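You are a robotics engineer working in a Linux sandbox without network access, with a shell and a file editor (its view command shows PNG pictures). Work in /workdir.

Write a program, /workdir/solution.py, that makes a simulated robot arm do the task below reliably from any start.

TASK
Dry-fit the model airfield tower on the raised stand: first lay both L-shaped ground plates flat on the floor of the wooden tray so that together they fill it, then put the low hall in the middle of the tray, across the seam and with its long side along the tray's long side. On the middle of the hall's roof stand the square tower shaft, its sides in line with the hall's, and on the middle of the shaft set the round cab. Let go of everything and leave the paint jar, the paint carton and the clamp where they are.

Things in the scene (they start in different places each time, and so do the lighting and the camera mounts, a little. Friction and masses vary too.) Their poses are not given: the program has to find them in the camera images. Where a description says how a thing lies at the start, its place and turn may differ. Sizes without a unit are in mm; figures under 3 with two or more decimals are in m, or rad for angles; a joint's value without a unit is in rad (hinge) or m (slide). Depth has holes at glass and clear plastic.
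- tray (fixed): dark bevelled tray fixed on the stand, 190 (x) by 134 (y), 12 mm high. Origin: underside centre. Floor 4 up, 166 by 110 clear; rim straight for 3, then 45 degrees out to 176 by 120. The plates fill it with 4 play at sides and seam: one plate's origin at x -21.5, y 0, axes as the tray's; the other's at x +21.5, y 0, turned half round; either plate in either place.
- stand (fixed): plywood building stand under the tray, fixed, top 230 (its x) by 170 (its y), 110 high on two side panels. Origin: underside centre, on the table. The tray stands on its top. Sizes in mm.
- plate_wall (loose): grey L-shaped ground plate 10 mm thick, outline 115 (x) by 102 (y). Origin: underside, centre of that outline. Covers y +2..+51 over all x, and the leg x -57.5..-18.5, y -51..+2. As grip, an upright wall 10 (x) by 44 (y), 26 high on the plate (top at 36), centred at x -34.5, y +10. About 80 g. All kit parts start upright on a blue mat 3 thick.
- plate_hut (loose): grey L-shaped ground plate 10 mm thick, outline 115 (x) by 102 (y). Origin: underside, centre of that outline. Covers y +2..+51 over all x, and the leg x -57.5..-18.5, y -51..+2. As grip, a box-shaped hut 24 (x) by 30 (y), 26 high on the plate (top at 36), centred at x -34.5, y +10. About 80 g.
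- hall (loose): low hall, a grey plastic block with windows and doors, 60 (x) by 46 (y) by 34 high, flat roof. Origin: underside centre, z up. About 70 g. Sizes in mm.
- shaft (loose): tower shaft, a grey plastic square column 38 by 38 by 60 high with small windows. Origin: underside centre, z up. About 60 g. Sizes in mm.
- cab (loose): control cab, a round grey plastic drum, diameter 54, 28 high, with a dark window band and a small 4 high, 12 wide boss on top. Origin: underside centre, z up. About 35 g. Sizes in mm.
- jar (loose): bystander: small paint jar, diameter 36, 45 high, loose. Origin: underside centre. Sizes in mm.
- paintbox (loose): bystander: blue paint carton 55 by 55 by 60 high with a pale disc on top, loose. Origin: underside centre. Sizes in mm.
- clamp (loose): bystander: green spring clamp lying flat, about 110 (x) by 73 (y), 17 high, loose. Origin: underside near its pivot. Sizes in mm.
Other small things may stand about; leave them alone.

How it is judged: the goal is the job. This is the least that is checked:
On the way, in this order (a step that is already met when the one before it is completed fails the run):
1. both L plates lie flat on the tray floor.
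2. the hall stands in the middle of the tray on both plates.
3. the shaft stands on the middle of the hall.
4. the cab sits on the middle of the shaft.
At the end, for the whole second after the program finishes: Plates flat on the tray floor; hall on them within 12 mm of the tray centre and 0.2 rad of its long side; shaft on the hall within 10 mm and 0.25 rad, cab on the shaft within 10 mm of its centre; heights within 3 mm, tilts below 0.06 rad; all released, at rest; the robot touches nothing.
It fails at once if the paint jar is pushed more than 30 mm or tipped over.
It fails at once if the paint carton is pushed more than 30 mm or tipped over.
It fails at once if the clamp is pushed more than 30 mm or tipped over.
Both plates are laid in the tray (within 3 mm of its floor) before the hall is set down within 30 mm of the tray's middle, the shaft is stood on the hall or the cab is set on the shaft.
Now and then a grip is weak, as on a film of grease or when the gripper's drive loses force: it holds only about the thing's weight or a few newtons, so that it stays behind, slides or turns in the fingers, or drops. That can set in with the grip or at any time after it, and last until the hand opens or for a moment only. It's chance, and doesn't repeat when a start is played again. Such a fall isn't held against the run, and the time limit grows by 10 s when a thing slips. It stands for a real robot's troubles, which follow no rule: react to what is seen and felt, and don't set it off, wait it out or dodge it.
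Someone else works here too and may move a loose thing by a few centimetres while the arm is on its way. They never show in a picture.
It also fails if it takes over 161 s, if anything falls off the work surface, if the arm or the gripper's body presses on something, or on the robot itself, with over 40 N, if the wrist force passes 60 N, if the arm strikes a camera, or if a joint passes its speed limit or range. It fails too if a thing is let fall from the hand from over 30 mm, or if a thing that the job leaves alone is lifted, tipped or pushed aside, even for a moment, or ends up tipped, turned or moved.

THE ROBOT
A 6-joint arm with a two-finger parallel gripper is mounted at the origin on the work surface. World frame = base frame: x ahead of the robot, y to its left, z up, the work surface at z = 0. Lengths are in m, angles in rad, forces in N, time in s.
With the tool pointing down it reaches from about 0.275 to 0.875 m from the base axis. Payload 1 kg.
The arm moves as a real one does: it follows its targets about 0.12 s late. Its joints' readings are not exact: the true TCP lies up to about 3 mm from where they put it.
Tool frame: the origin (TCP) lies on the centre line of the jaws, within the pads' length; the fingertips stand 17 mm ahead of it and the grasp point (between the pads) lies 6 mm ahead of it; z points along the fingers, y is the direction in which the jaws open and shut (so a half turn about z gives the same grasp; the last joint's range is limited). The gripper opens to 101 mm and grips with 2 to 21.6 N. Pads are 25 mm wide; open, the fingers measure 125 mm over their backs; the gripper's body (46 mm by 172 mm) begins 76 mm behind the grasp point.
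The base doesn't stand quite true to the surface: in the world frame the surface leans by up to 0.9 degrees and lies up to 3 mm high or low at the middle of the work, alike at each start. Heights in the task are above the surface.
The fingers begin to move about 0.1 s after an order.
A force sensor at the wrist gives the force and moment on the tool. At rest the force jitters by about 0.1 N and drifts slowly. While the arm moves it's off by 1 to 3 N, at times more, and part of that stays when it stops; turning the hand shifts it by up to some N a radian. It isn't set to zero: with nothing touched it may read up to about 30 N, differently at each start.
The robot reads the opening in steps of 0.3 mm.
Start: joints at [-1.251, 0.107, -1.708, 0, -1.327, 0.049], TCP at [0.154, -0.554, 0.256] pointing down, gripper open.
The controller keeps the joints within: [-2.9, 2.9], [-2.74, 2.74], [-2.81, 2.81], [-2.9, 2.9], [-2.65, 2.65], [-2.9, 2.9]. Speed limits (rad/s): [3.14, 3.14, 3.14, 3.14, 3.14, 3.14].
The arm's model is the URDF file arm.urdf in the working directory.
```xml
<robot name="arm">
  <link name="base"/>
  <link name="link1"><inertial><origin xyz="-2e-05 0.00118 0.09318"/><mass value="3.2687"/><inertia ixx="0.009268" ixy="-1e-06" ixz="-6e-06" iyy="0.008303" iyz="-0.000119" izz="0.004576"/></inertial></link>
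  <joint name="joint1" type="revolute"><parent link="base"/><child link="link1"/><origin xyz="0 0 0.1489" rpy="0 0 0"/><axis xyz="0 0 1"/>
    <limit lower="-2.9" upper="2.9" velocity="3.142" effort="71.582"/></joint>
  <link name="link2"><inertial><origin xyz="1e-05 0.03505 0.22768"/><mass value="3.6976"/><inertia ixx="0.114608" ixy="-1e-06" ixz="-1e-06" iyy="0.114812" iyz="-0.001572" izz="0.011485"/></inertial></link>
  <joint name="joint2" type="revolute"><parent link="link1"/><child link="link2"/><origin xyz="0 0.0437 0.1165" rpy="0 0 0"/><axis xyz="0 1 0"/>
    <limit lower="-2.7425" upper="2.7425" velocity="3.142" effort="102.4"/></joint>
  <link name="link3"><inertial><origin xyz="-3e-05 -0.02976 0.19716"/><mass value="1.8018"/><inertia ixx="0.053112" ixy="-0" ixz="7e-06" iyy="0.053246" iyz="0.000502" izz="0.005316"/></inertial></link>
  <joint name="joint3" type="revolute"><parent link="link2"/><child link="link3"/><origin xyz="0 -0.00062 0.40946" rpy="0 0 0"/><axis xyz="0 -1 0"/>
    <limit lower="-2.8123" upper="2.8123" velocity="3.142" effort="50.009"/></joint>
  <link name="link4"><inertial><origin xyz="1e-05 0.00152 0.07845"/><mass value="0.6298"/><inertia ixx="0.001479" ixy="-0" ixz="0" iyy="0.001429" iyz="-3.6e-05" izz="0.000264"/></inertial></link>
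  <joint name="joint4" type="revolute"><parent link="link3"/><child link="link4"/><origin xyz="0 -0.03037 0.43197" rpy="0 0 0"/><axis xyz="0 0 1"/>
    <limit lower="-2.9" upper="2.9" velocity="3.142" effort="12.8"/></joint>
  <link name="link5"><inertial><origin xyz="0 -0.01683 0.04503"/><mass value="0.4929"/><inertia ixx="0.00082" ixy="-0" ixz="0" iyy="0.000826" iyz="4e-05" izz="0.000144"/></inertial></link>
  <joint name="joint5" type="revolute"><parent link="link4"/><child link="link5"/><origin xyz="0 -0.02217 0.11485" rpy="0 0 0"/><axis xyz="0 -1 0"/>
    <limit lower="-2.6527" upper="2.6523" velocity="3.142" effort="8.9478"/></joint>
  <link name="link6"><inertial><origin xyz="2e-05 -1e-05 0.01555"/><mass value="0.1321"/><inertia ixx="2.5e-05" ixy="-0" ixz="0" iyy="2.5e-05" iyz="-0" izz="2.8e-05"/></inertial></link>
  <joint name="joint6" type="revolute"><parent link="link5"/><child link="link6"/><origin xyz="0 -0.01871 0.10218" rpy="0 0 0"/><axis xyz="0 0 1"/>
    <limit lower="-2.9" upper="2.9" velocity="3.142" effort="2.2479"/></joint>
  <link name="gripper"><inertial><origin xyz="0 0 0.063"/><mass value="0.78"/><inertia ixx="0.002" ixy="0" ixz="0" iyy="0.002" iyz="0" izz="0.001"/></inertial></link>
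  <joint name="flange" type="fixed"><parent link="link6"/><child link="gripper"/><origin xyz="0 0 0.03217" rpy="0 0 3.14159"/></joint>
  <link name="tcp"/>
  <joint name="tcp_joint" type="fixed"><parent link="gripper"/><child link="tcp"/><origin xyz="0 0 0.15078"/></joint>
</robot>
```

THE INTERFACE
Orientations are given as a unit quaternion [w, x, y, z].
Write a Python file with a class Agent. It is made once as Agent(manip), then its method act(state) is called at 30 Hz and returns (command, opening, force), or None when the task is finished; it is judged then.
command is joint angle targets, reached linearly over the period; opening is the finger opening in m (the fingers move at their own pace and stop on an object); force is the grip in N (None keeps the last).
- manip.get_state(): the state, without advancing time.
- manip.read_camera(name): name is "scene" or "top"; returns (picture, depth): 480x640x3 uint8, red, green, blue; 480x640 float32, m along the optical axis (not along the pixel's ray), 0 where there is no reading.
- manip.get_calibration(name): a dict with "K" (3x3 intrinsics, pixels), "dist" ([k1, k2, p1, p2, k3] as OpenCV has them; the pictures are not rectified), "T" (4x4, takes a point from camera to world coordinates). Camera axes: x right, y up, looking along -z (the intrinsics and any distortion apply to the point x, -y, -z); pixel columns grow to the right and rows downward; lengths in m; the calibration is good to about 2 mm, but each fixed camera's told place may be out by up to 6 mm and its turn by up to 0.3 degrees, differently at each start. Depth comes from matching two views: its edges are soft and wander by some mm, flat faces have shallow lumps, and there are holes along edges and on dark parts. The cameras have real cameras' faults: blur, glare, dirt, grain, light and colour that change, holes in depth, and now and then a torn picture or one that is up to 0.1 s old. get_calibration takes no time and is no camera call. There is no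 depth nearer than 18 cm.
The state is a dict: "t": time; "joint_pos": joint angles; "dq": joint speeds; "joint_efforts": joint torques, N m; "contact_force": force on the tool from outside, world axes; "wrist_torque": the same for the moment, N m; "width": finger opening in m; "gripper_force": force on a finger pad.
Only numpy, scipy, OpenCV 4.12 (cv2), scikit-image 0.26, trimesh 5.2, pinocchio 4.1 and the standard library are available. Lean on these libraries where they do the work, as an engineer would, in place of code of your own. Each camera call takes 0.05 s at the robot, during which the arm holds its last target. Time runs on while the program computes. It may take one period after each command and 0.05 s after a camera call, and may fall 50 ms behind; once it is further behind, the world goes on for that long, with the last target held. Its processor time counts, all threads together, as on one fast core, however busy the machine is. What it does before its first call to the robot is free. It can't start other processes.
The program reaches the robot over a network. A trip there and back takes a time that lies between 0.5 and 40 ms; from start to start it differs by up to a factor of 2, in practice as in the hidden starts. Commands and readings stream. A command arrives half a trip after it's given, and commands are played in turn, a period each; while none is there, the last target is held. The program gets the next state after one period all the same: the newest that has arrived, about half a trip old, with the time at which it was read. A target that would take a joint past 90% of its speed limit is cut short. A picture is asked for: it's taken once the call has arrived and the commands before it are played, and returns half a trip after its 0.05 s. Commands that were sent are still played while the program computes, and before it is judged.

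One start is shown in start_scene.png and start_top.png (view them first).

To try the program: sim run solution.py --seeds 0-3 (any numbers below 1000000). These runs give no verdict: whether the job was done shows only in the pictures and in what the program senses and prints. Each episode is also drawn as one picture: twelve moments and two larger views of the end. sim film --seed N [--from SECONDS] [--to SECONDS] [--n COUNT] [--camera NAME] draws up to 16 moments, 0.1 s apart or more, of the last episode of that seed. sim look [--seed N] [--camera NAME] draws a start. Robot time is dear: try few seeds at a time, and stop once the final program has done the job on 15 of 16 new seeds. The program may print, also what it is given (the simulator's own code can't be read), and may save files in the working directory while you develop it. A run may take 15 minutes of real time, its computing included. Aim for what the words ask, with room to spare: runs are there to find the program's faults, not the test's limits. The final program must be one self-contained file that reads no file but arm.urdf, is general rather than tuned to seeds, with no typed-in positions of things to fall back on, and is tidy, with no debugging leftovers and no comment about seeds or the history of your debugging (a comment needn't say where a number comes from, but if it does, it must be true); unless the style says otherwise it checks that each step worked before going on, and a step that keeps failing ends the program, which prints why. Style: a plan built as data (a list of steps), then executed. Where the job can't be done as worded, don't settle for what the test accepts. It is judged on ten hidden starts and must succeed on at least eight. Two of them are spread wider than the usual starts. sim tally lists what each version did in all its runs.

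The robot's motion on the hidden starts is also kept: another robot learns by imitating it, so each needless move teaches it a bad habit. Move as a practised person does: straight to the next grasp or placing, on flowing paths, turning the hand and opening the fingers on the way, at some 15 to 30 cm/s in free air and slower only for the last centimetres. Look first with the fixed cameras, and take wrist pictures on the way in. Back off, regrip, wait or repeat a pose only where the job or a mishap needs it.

View /workdir/start_scene.png

View /workdir/start_top.png

```bash
cd /workdir; ls -la; cat arm.urdf | head -50; sim --help; nproc; python -V
```

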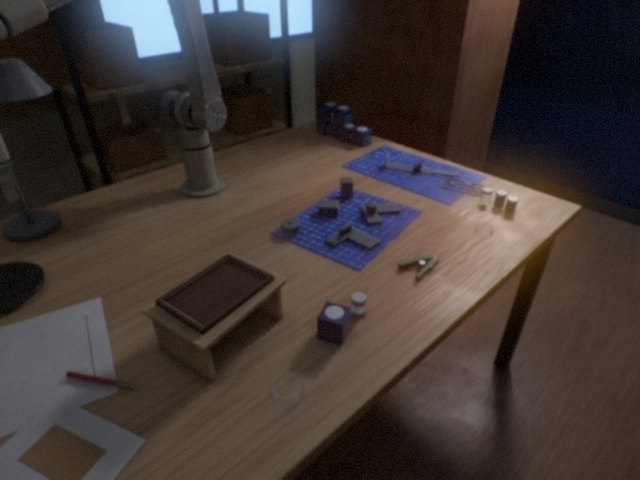

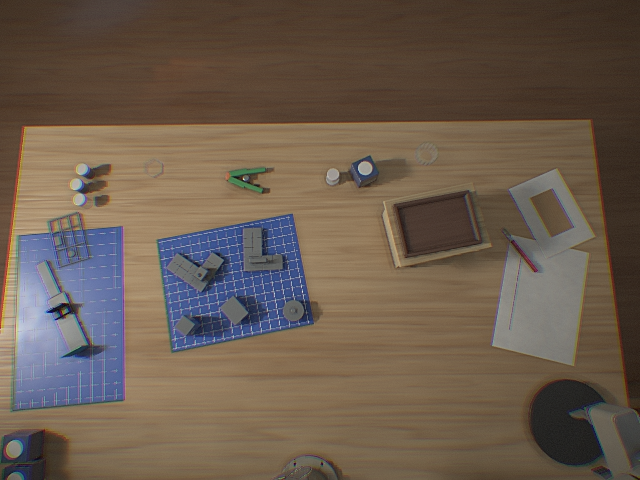

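```text
total 840
drwxr-xr-x  3 agent agent   4096 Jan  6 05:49 .
drwxr-xr-x 23 root  root    4096 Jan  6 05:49 ..
-rw-r--r--  1 agent agent   3043 Jan  1  1970 arm.urdf
drwxr-xr-x  2 agent agent   4096 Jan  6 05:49 pics
-rw-r--r--  1 agent agent 422650 Jan  1  1970 start_scene.png
-rw-r--r--  1 agent agent 415240 Jan  1  1970 start_top.png
<robot name="arm">
  <link name="base"/>
  <link name="link1"><inertial><origin xyz="-2e-05 0.00118 0.09318"/><mass value="3.2687"/><inertia ixx="0.009268" ixy="-1e-06" ixz="-6e-06" iyy="0.008303" iyz="-0.000119" izz="0.004576"/></inertial></link>
  <joint name="joint1" type="revolute"><parent link="base"/><child link="link1"/><origin xyz="0 0 0.1489" rpy="0 0 0"/><axis xyz="0 0 1"/>
    <limit lower="-2.9" upper="2.9" velocity="3.142" effort="71.582"/></joint>
  <link name="link2"><inertial><origin xyz="1e-05 0.03505 0.22768"/><mass value="3.6976"/><inertia ixx="0.114608" ixy="-1e-06" ixz="-1e-06" iyy="0.114812" iyz="-0.001572" izz="0.011485"/></inertial></link>
  <joint name="joint2" type="revolute"><parent link="link1"/><child link="link2"/><origin xyz="0 0.0437 0.1165" rpy="0 0 0"/><axis xyz="0 1 0"/>
    <limit lower="-2.7425" upper="2.7425" velocity="3.142" effort="102.4"/></joint>
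  <link name="link3"><inertial><origin xyz="-3e-05 -0.02976 0.19716"/><mass value="1.8018"/><inertia ixx="0.053112" ixy="-0" ixz="7e-06" iyy="0.053246" iyz="0.000502" izz="0.005316"/></inertial></link>
  <joint name="joint3" type="revolute"><parent link="link2"/><child link="link3"/><origin xyz="0 -0.00062 0.40946" rpy="0 0 0"/><axis xyz="0 -1 0"/>
    <limit lower="-2.8123" upper="2.8123" velocity="3.142" effort="50.009"/></joint>
  <link name="link4"><inertial><origin xyz="1e-05 0.00152 0.07845"/><mass value="0.6298"/><inertia ixx="0.001479" ixy="-0" ixz="0" iyy="0.001429" iyz="-3.6e-05" izz="0.000264"/></inertial></link>
  <joint name="joint4" type="revolute"><parent link="link3"/><child link="link4"/><origin xyz="0 -0.03037 0.43197" rpy="0 0 0"/><axis xyz="0 0 1"/>
    <limit lower="-2.9" upper="2.9" velocity="3.142" effort="12.8"/></joint>
  <link name="link5"><inertial><origin xyz="0 -0.01683 0.04503"/><mass value="0.4929"/><inertia ixx="0.00082" ixy="-0" ixz="0" iyy="0.000826" iyz="4e-05" izz="0.000144"/></inertial></link>
  <joint name="joint5" type="revolute"><parent link="link4"/><child link="link5"/><origin xyz="0 -0.02217 0.11485" rpy="0 0 0"/><axis xyz="0 -1 0"/>
    <limit lower="-2.6527" upper="2.6523" velocity="3.142" effort="8.9478"/></joint>
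  <link name="link6"><inertial><origin xyz="2e-05 -1e-05 0.01555"/><mass value="0.1321"/><inertia ixx="2.5e-05" ixy="-0" ixz="0" iyy="2.5e-05" iyz="-0" izz="2.8e-05"/></inertial></link>
  <joint name="joint6" type="revolute"><parent link="link5"/><child link="link6"/><origin xyz="0 -0.01871 0.10218" rpy="0 0 0"/><axis xyz="0 0 1"/>
    <limit lower="-2.9" upper="2.9" velocity="3.142" effort="2.2479"/></joint>
  <link name="gripper"><inertial><origin xyz="0 0 0.063"/><mass value="0.78"/><inertia ixx="0.002" ixy="0" ixz="0" iyy="0.002" iyz="0" izz="0.001"/></inertial></link>
  <joint name="flange" type="fixed"><parent link="link6"/><child link="gripper"/><origin xyz="0 0 0.03217" rpy="0 0 3.14159"/></joint>
  <link name="tcp"/>
  <joint name="tcp_joint" type="fixed"><parent link="gripper"/><child link="tcp"/><origin xyz="0 0 0.15078"/></joint>
</robot>usage: sim [-h] {run,look,film,tally} ...

positional arguments:
  {run,look,film,tally}

options:
  -h, --help            show this help message and exit
4
Python 3.13.15
```

```bash
cd /workdir; for c in run look film tally; do sim $c --help; done; ls pics; sim tally
```

```text
usage: sim run [-h] [--seeds SEEDS] [--film] program

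positional arguments:
  program

options:
  -h, --help     show this help message and exit
  --seeds SEEDS
  --film
usage: sim look [-h] [--seed SEED] [--camera CAMERA]

options:
  -h, --help       show this help message and exit
  --seed SEED
  --camera CAMERA
usage: sim film [-h] [--seed SEED] [--from START] [--to STOP] [--n N]
                [--camera CAMERA]

options:
  -h, --help       show this help message and exit
  --seed SEED
  --from START
  --to STOP
  --n N
  --camera CAMERA
usage: sim tally [-h] [program]

positional arguments:
  program

options:
  -h, --help  show this help message and exit
no runs yet
```

```bash
cd /workdir; mkdir -p data; cat > grab.py <<'E'
import numpy as np, pickle, os, time
class Agent:
    def __init__(s,m):
        s.m=m
        d={'state':m.get_state()}
        for c in('top','scene'):
            d[c+'_cal']=m.get_calibration(c)
            d[c]=[m.read_camera(c) for _ in range(5)]
        n=len(os.listdir('data'))
        pickle.dump(d,open(f'data/g{n}_{os.getpid()}.pkl','wb'))
        print(n,d['state'],d['top_cal'],d['scene_cal'],m.get_state()['t'])
    def act(s,st): return None
E
time sim run grab.py --seeds 0-3; ls data pics
```

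```text
seed 0: ran (1.85 s)
  peaks (forces smoothed over 0.04 s; joint_speed as a share of its limit): {'wrist_N': 0.38, 'joint_speed': 0.0}
  printed:
    2 {'t': 0.0, 'joint_pos': array([-1.25116241,  0.11623621, -1.70749156,  0.00250808, -1.32766951,
            0.0490017 ]), 'dq': array([ 0.00215972,  0.00034779, -0.00660264,  0.00070973, -0.00829382,
           -0.00044275]), 'joint_efforts': array([  0.16714559, -16.33155584,  14.33579378,  -0.62081368,
            -0.04799583,   0.02071103]), 'contact_force': array([  3.30326093,   6.36823673, -10.66803175]), 'wrist_torque': array([ 0.21638341, -0.01153859,  0.06159163]), 'gripper_force': 0.0, 'width': 0.100624} {'K': array([[461.82,   0.  , 319.5 ],
           [  0.  , 461.82, 239.5 ],
           [  0.  ,   0.  ,   1.  ]]), 'dist': array([-0.,  0.,  0.,  0.,  0.]), 'T': array([[-0.02396057,  0.97484283, -0.22160179,  0.35986045],
           [-0.99971036, -0.02286448,  0.00751056, -0.02332823],
           [ 0.0022548 ,  0.22171756,  0.97510832,  1.20342472],
           [ 0.        ,  0.        ,  0.        ,  1.        ]])} {'K': array([[429.8,   0. , 320.5],
           [  0. , 429.6, 239.9],
           [  0. ,   0. ,   1. ]]), 'dist': array([-0.028 ,  0.0185,  0.    ,  0.    ,  0.    ]), 'T': array([[ 0.68341259, -0.41570272,  0.60011539,  1.22316078],
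           [ 0.73001622,  0.39461274, -0.55799383, -0.59514586],
           [-0.00485362,  0.81943397,  0.57315304,  0.67846701],
           [ 0.        ,  0.        ,  0.        ,  1.        ]])} 0.55
seed 1: ran (1.84 s)
  peaks (forces smoothed over 0.04 s; joint_speed as a share of its limit): {'wrist_N': 0.38, 'joint_speed': 0.0}
  printed:
    3 {'t': 0.0, 'joint_pos': array([-1.25116085,  0.11623763, -1.70749373,  0.00250653, -1.32766907,
            0.04900582]), 'dq': array([ 0.00033614,  0.00163328, -0.0062137 ,  0.00169749, -0.00321937,
            0.00185818]), 'joint_efforts': array([ 1.78373399e-01, -1.63994504e+01,  1.43614195e+01, -6.13124551e-01,
            9.21860124e-03,  4.82160952e-02]), 'contact_force': array([ 0.95368713, -6.05721591, -2.75052365]), 'wrist_torque': array([0.0282097 , 0.00333969, 0.02340134]), 'gripper_force': 0.0, 'width': 0.100624} {'K': array([[461.82,   0.  , 319.5 ],
           [  0.  , 461.82, 239.5 ],
           [  0.  ,   0.  ,   1.  ]]), 'dist': array([-0.,  0.,  0.,  0.,  0.]), 'T': array([[-0.03837393,  0.97264926, -0.22908702,  0.34248326],
           [-0.99924916, -0.03857733,  0.00359211, -0.01266211],
           [-0.00534371,  0.22905285,  0.97339932,  1.22454355],
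           [ 0.        ,  0.        ,  0.        ,  1.        ]])} {'K': array([[429.8,   0. , 320.5],
           [  0. , 429.6, 239.9],
           [  0. ,   0. ,   1. ]]), 'dist': array([-0.028 ,  0.0185,  0.    ,  0.    ,  0.    ]), 'T': array([[ 6.97172290e-01, -3.88708999e-01,  6.02375392e-01,
             1.22572001e+00],
           [ 7.16903065e-01,  3.76966212e-01, -5.86469496e-01,
            -6.16729710e-01],
           [ 8.90801082e-04,  8.40715046e-01,  5.41477071e-01,
             6.40171478e-01],
           [ 0.00000000e+00,  0.00000000e+00,  0.00000000e+00,
             1.00000000e+00]])} 0.5417
seed 2: ran (1.86 s)
  peaks (forces smoothed over 0.04 s; joint_speed as a share of its limit): {'wrist_N': 0.38, 'joint_speed': 0.0}
  printed:
    1 {'t': 0.0, 'joint_pos': array([-1.25115875,  0.11623769, -1.70749273,  0.00250793, -1.32767076,
            0.04900707]), 'dq': array([ 7.28987985e-06, -1.31562287e-05, -2.28489648e-03,  2.75869655e-03,
           -4.49713730e-03, -2.38178518e-03]), 'joint_efforts': array([  0.16733159, -16.44508979,  14.3337704 ,  -0.62184585,
            -0.04329775,  -0.03729541]), 'contact_force': array([-0.24680311, -2.31953053, -9.1513413 ]), 'wrist_torque': array([ 0.04261406, -0.13804528,  0.03588374]), 'gripper_force': 0.0, 'width': 0.100624} {'K': array([[461.82,   0.  , 319.5 ],
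           [  0.  , 461.82, 239.5 ],
           [  0.  ,   0.  ,   1.  ]]), 'dist': array([-0.,  0.,  0.,  0.,  0.]), 'T': array([[-0.09486825,  0.96981998, -0.22460905,  0.35394464],
           [-0.99546022, -0.09067882,  0.02891886,  0.00431643],
           [ 0.0076788 ,  0.22633285,  0.97401975,  1.22970775],
           [ 0.        ,  0.        ,  0.        ,  1.        ]])} {'K': array([[429.8,   0. , 320.5],
           [  0. , 429.6, 239.9],
           [  0. ,   0. ,   1. ]]), 'dist': array([-0.028 ,  0.0185,  0.    ,  0.    ,  0.    ]), 'T': array([[ 0.67806165, -0.40470623,  0.61355136,  1.24238172],
           [ 0.73450172,  0.40398337, -0.5452565 , -0.5890524 ],
           [-0.02719585,  0.82037205,  0.57118306,  0.6640914 ],
           [ 0.        ,  0.        ,  0.        ,  1.        ]])} 0.5583
seed 3: ran (1.87 s)
  peaks (forces smoothed over 0.04 s; joint_speed as a share of its limit): {'wrist_N': 0.38, 'joint_speed': 0.0}
  printed:
    0 {'t': 0.0, 'joint_pos': array([-1.25116027,  0.11623741, -1.70749429,  0.00250775, -1.32766697,
            0.049005  ]), 'dq': array([-0.00042699,  0.002486  , -0.00367324,  0.00328363, -0.00661595,
           -0.00176252]), 'joint_efforts': array([ 1.23996806e-01, -1.65217686e+01,  1.43221060e+01, -5.63758284e-01,
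           -1.88652177e-02, -7.42437921e-03]), 'contact_force': array([ 3.00164446, -0.01524613,  0.27411065]), 'wrist_torque': array([-0.01345843, -0.0369034 ,  0.03293428]), 'gripper_force': 0.0, 'width': 0.100624} {'K': array([[461.82,   0.  , 319.5 ],
           [  0.  , 461.82, 239.5 ],
           [  0.  ,   0.  ,   1.  ]]), 'dist': array([-0.,  0.,  0.,  0.,  0.]), 'T': array([[ 0.08947924,  0.97672449, -0.19494288,  0.36697991],
           [-0.99591809,  0.09007264, -0.00583678, -0.01247779],
           [ 0.0118581 ,  0.19466941,  0.98079723,  1.23061299],
           [ 0.        ,  0.        ,  0.        ,  1.        ]])} {'K': array([[429.8,   0. , 320.5],
           [  0. , 429.6, 239.9],
           [  0. ,   0. ,   1. ]]), 'dist': array([-0.028 ,  0.0185,  0.    ,  0.    ,  0.    ]), 'T': array([[ 0.67991295, -0.41127513,  0.60710061,  1.24161356],
           [ 0.73318679,  0.39536095, -0.55328732, -0.60448731],
           [-0.01247056,  0.82130536,  0.57035252,  0.6654395 ],
           [ 0.        ,  0.        ,  0.        ,  1.        ]])} 0.5667
4 run
data:
g0_959.pkl
g1_956.pkl
g2_954.pkl
g3_955.pkl

pics:

real	0m15.438s
user	0m0.051s
sys	0m0.000s
```

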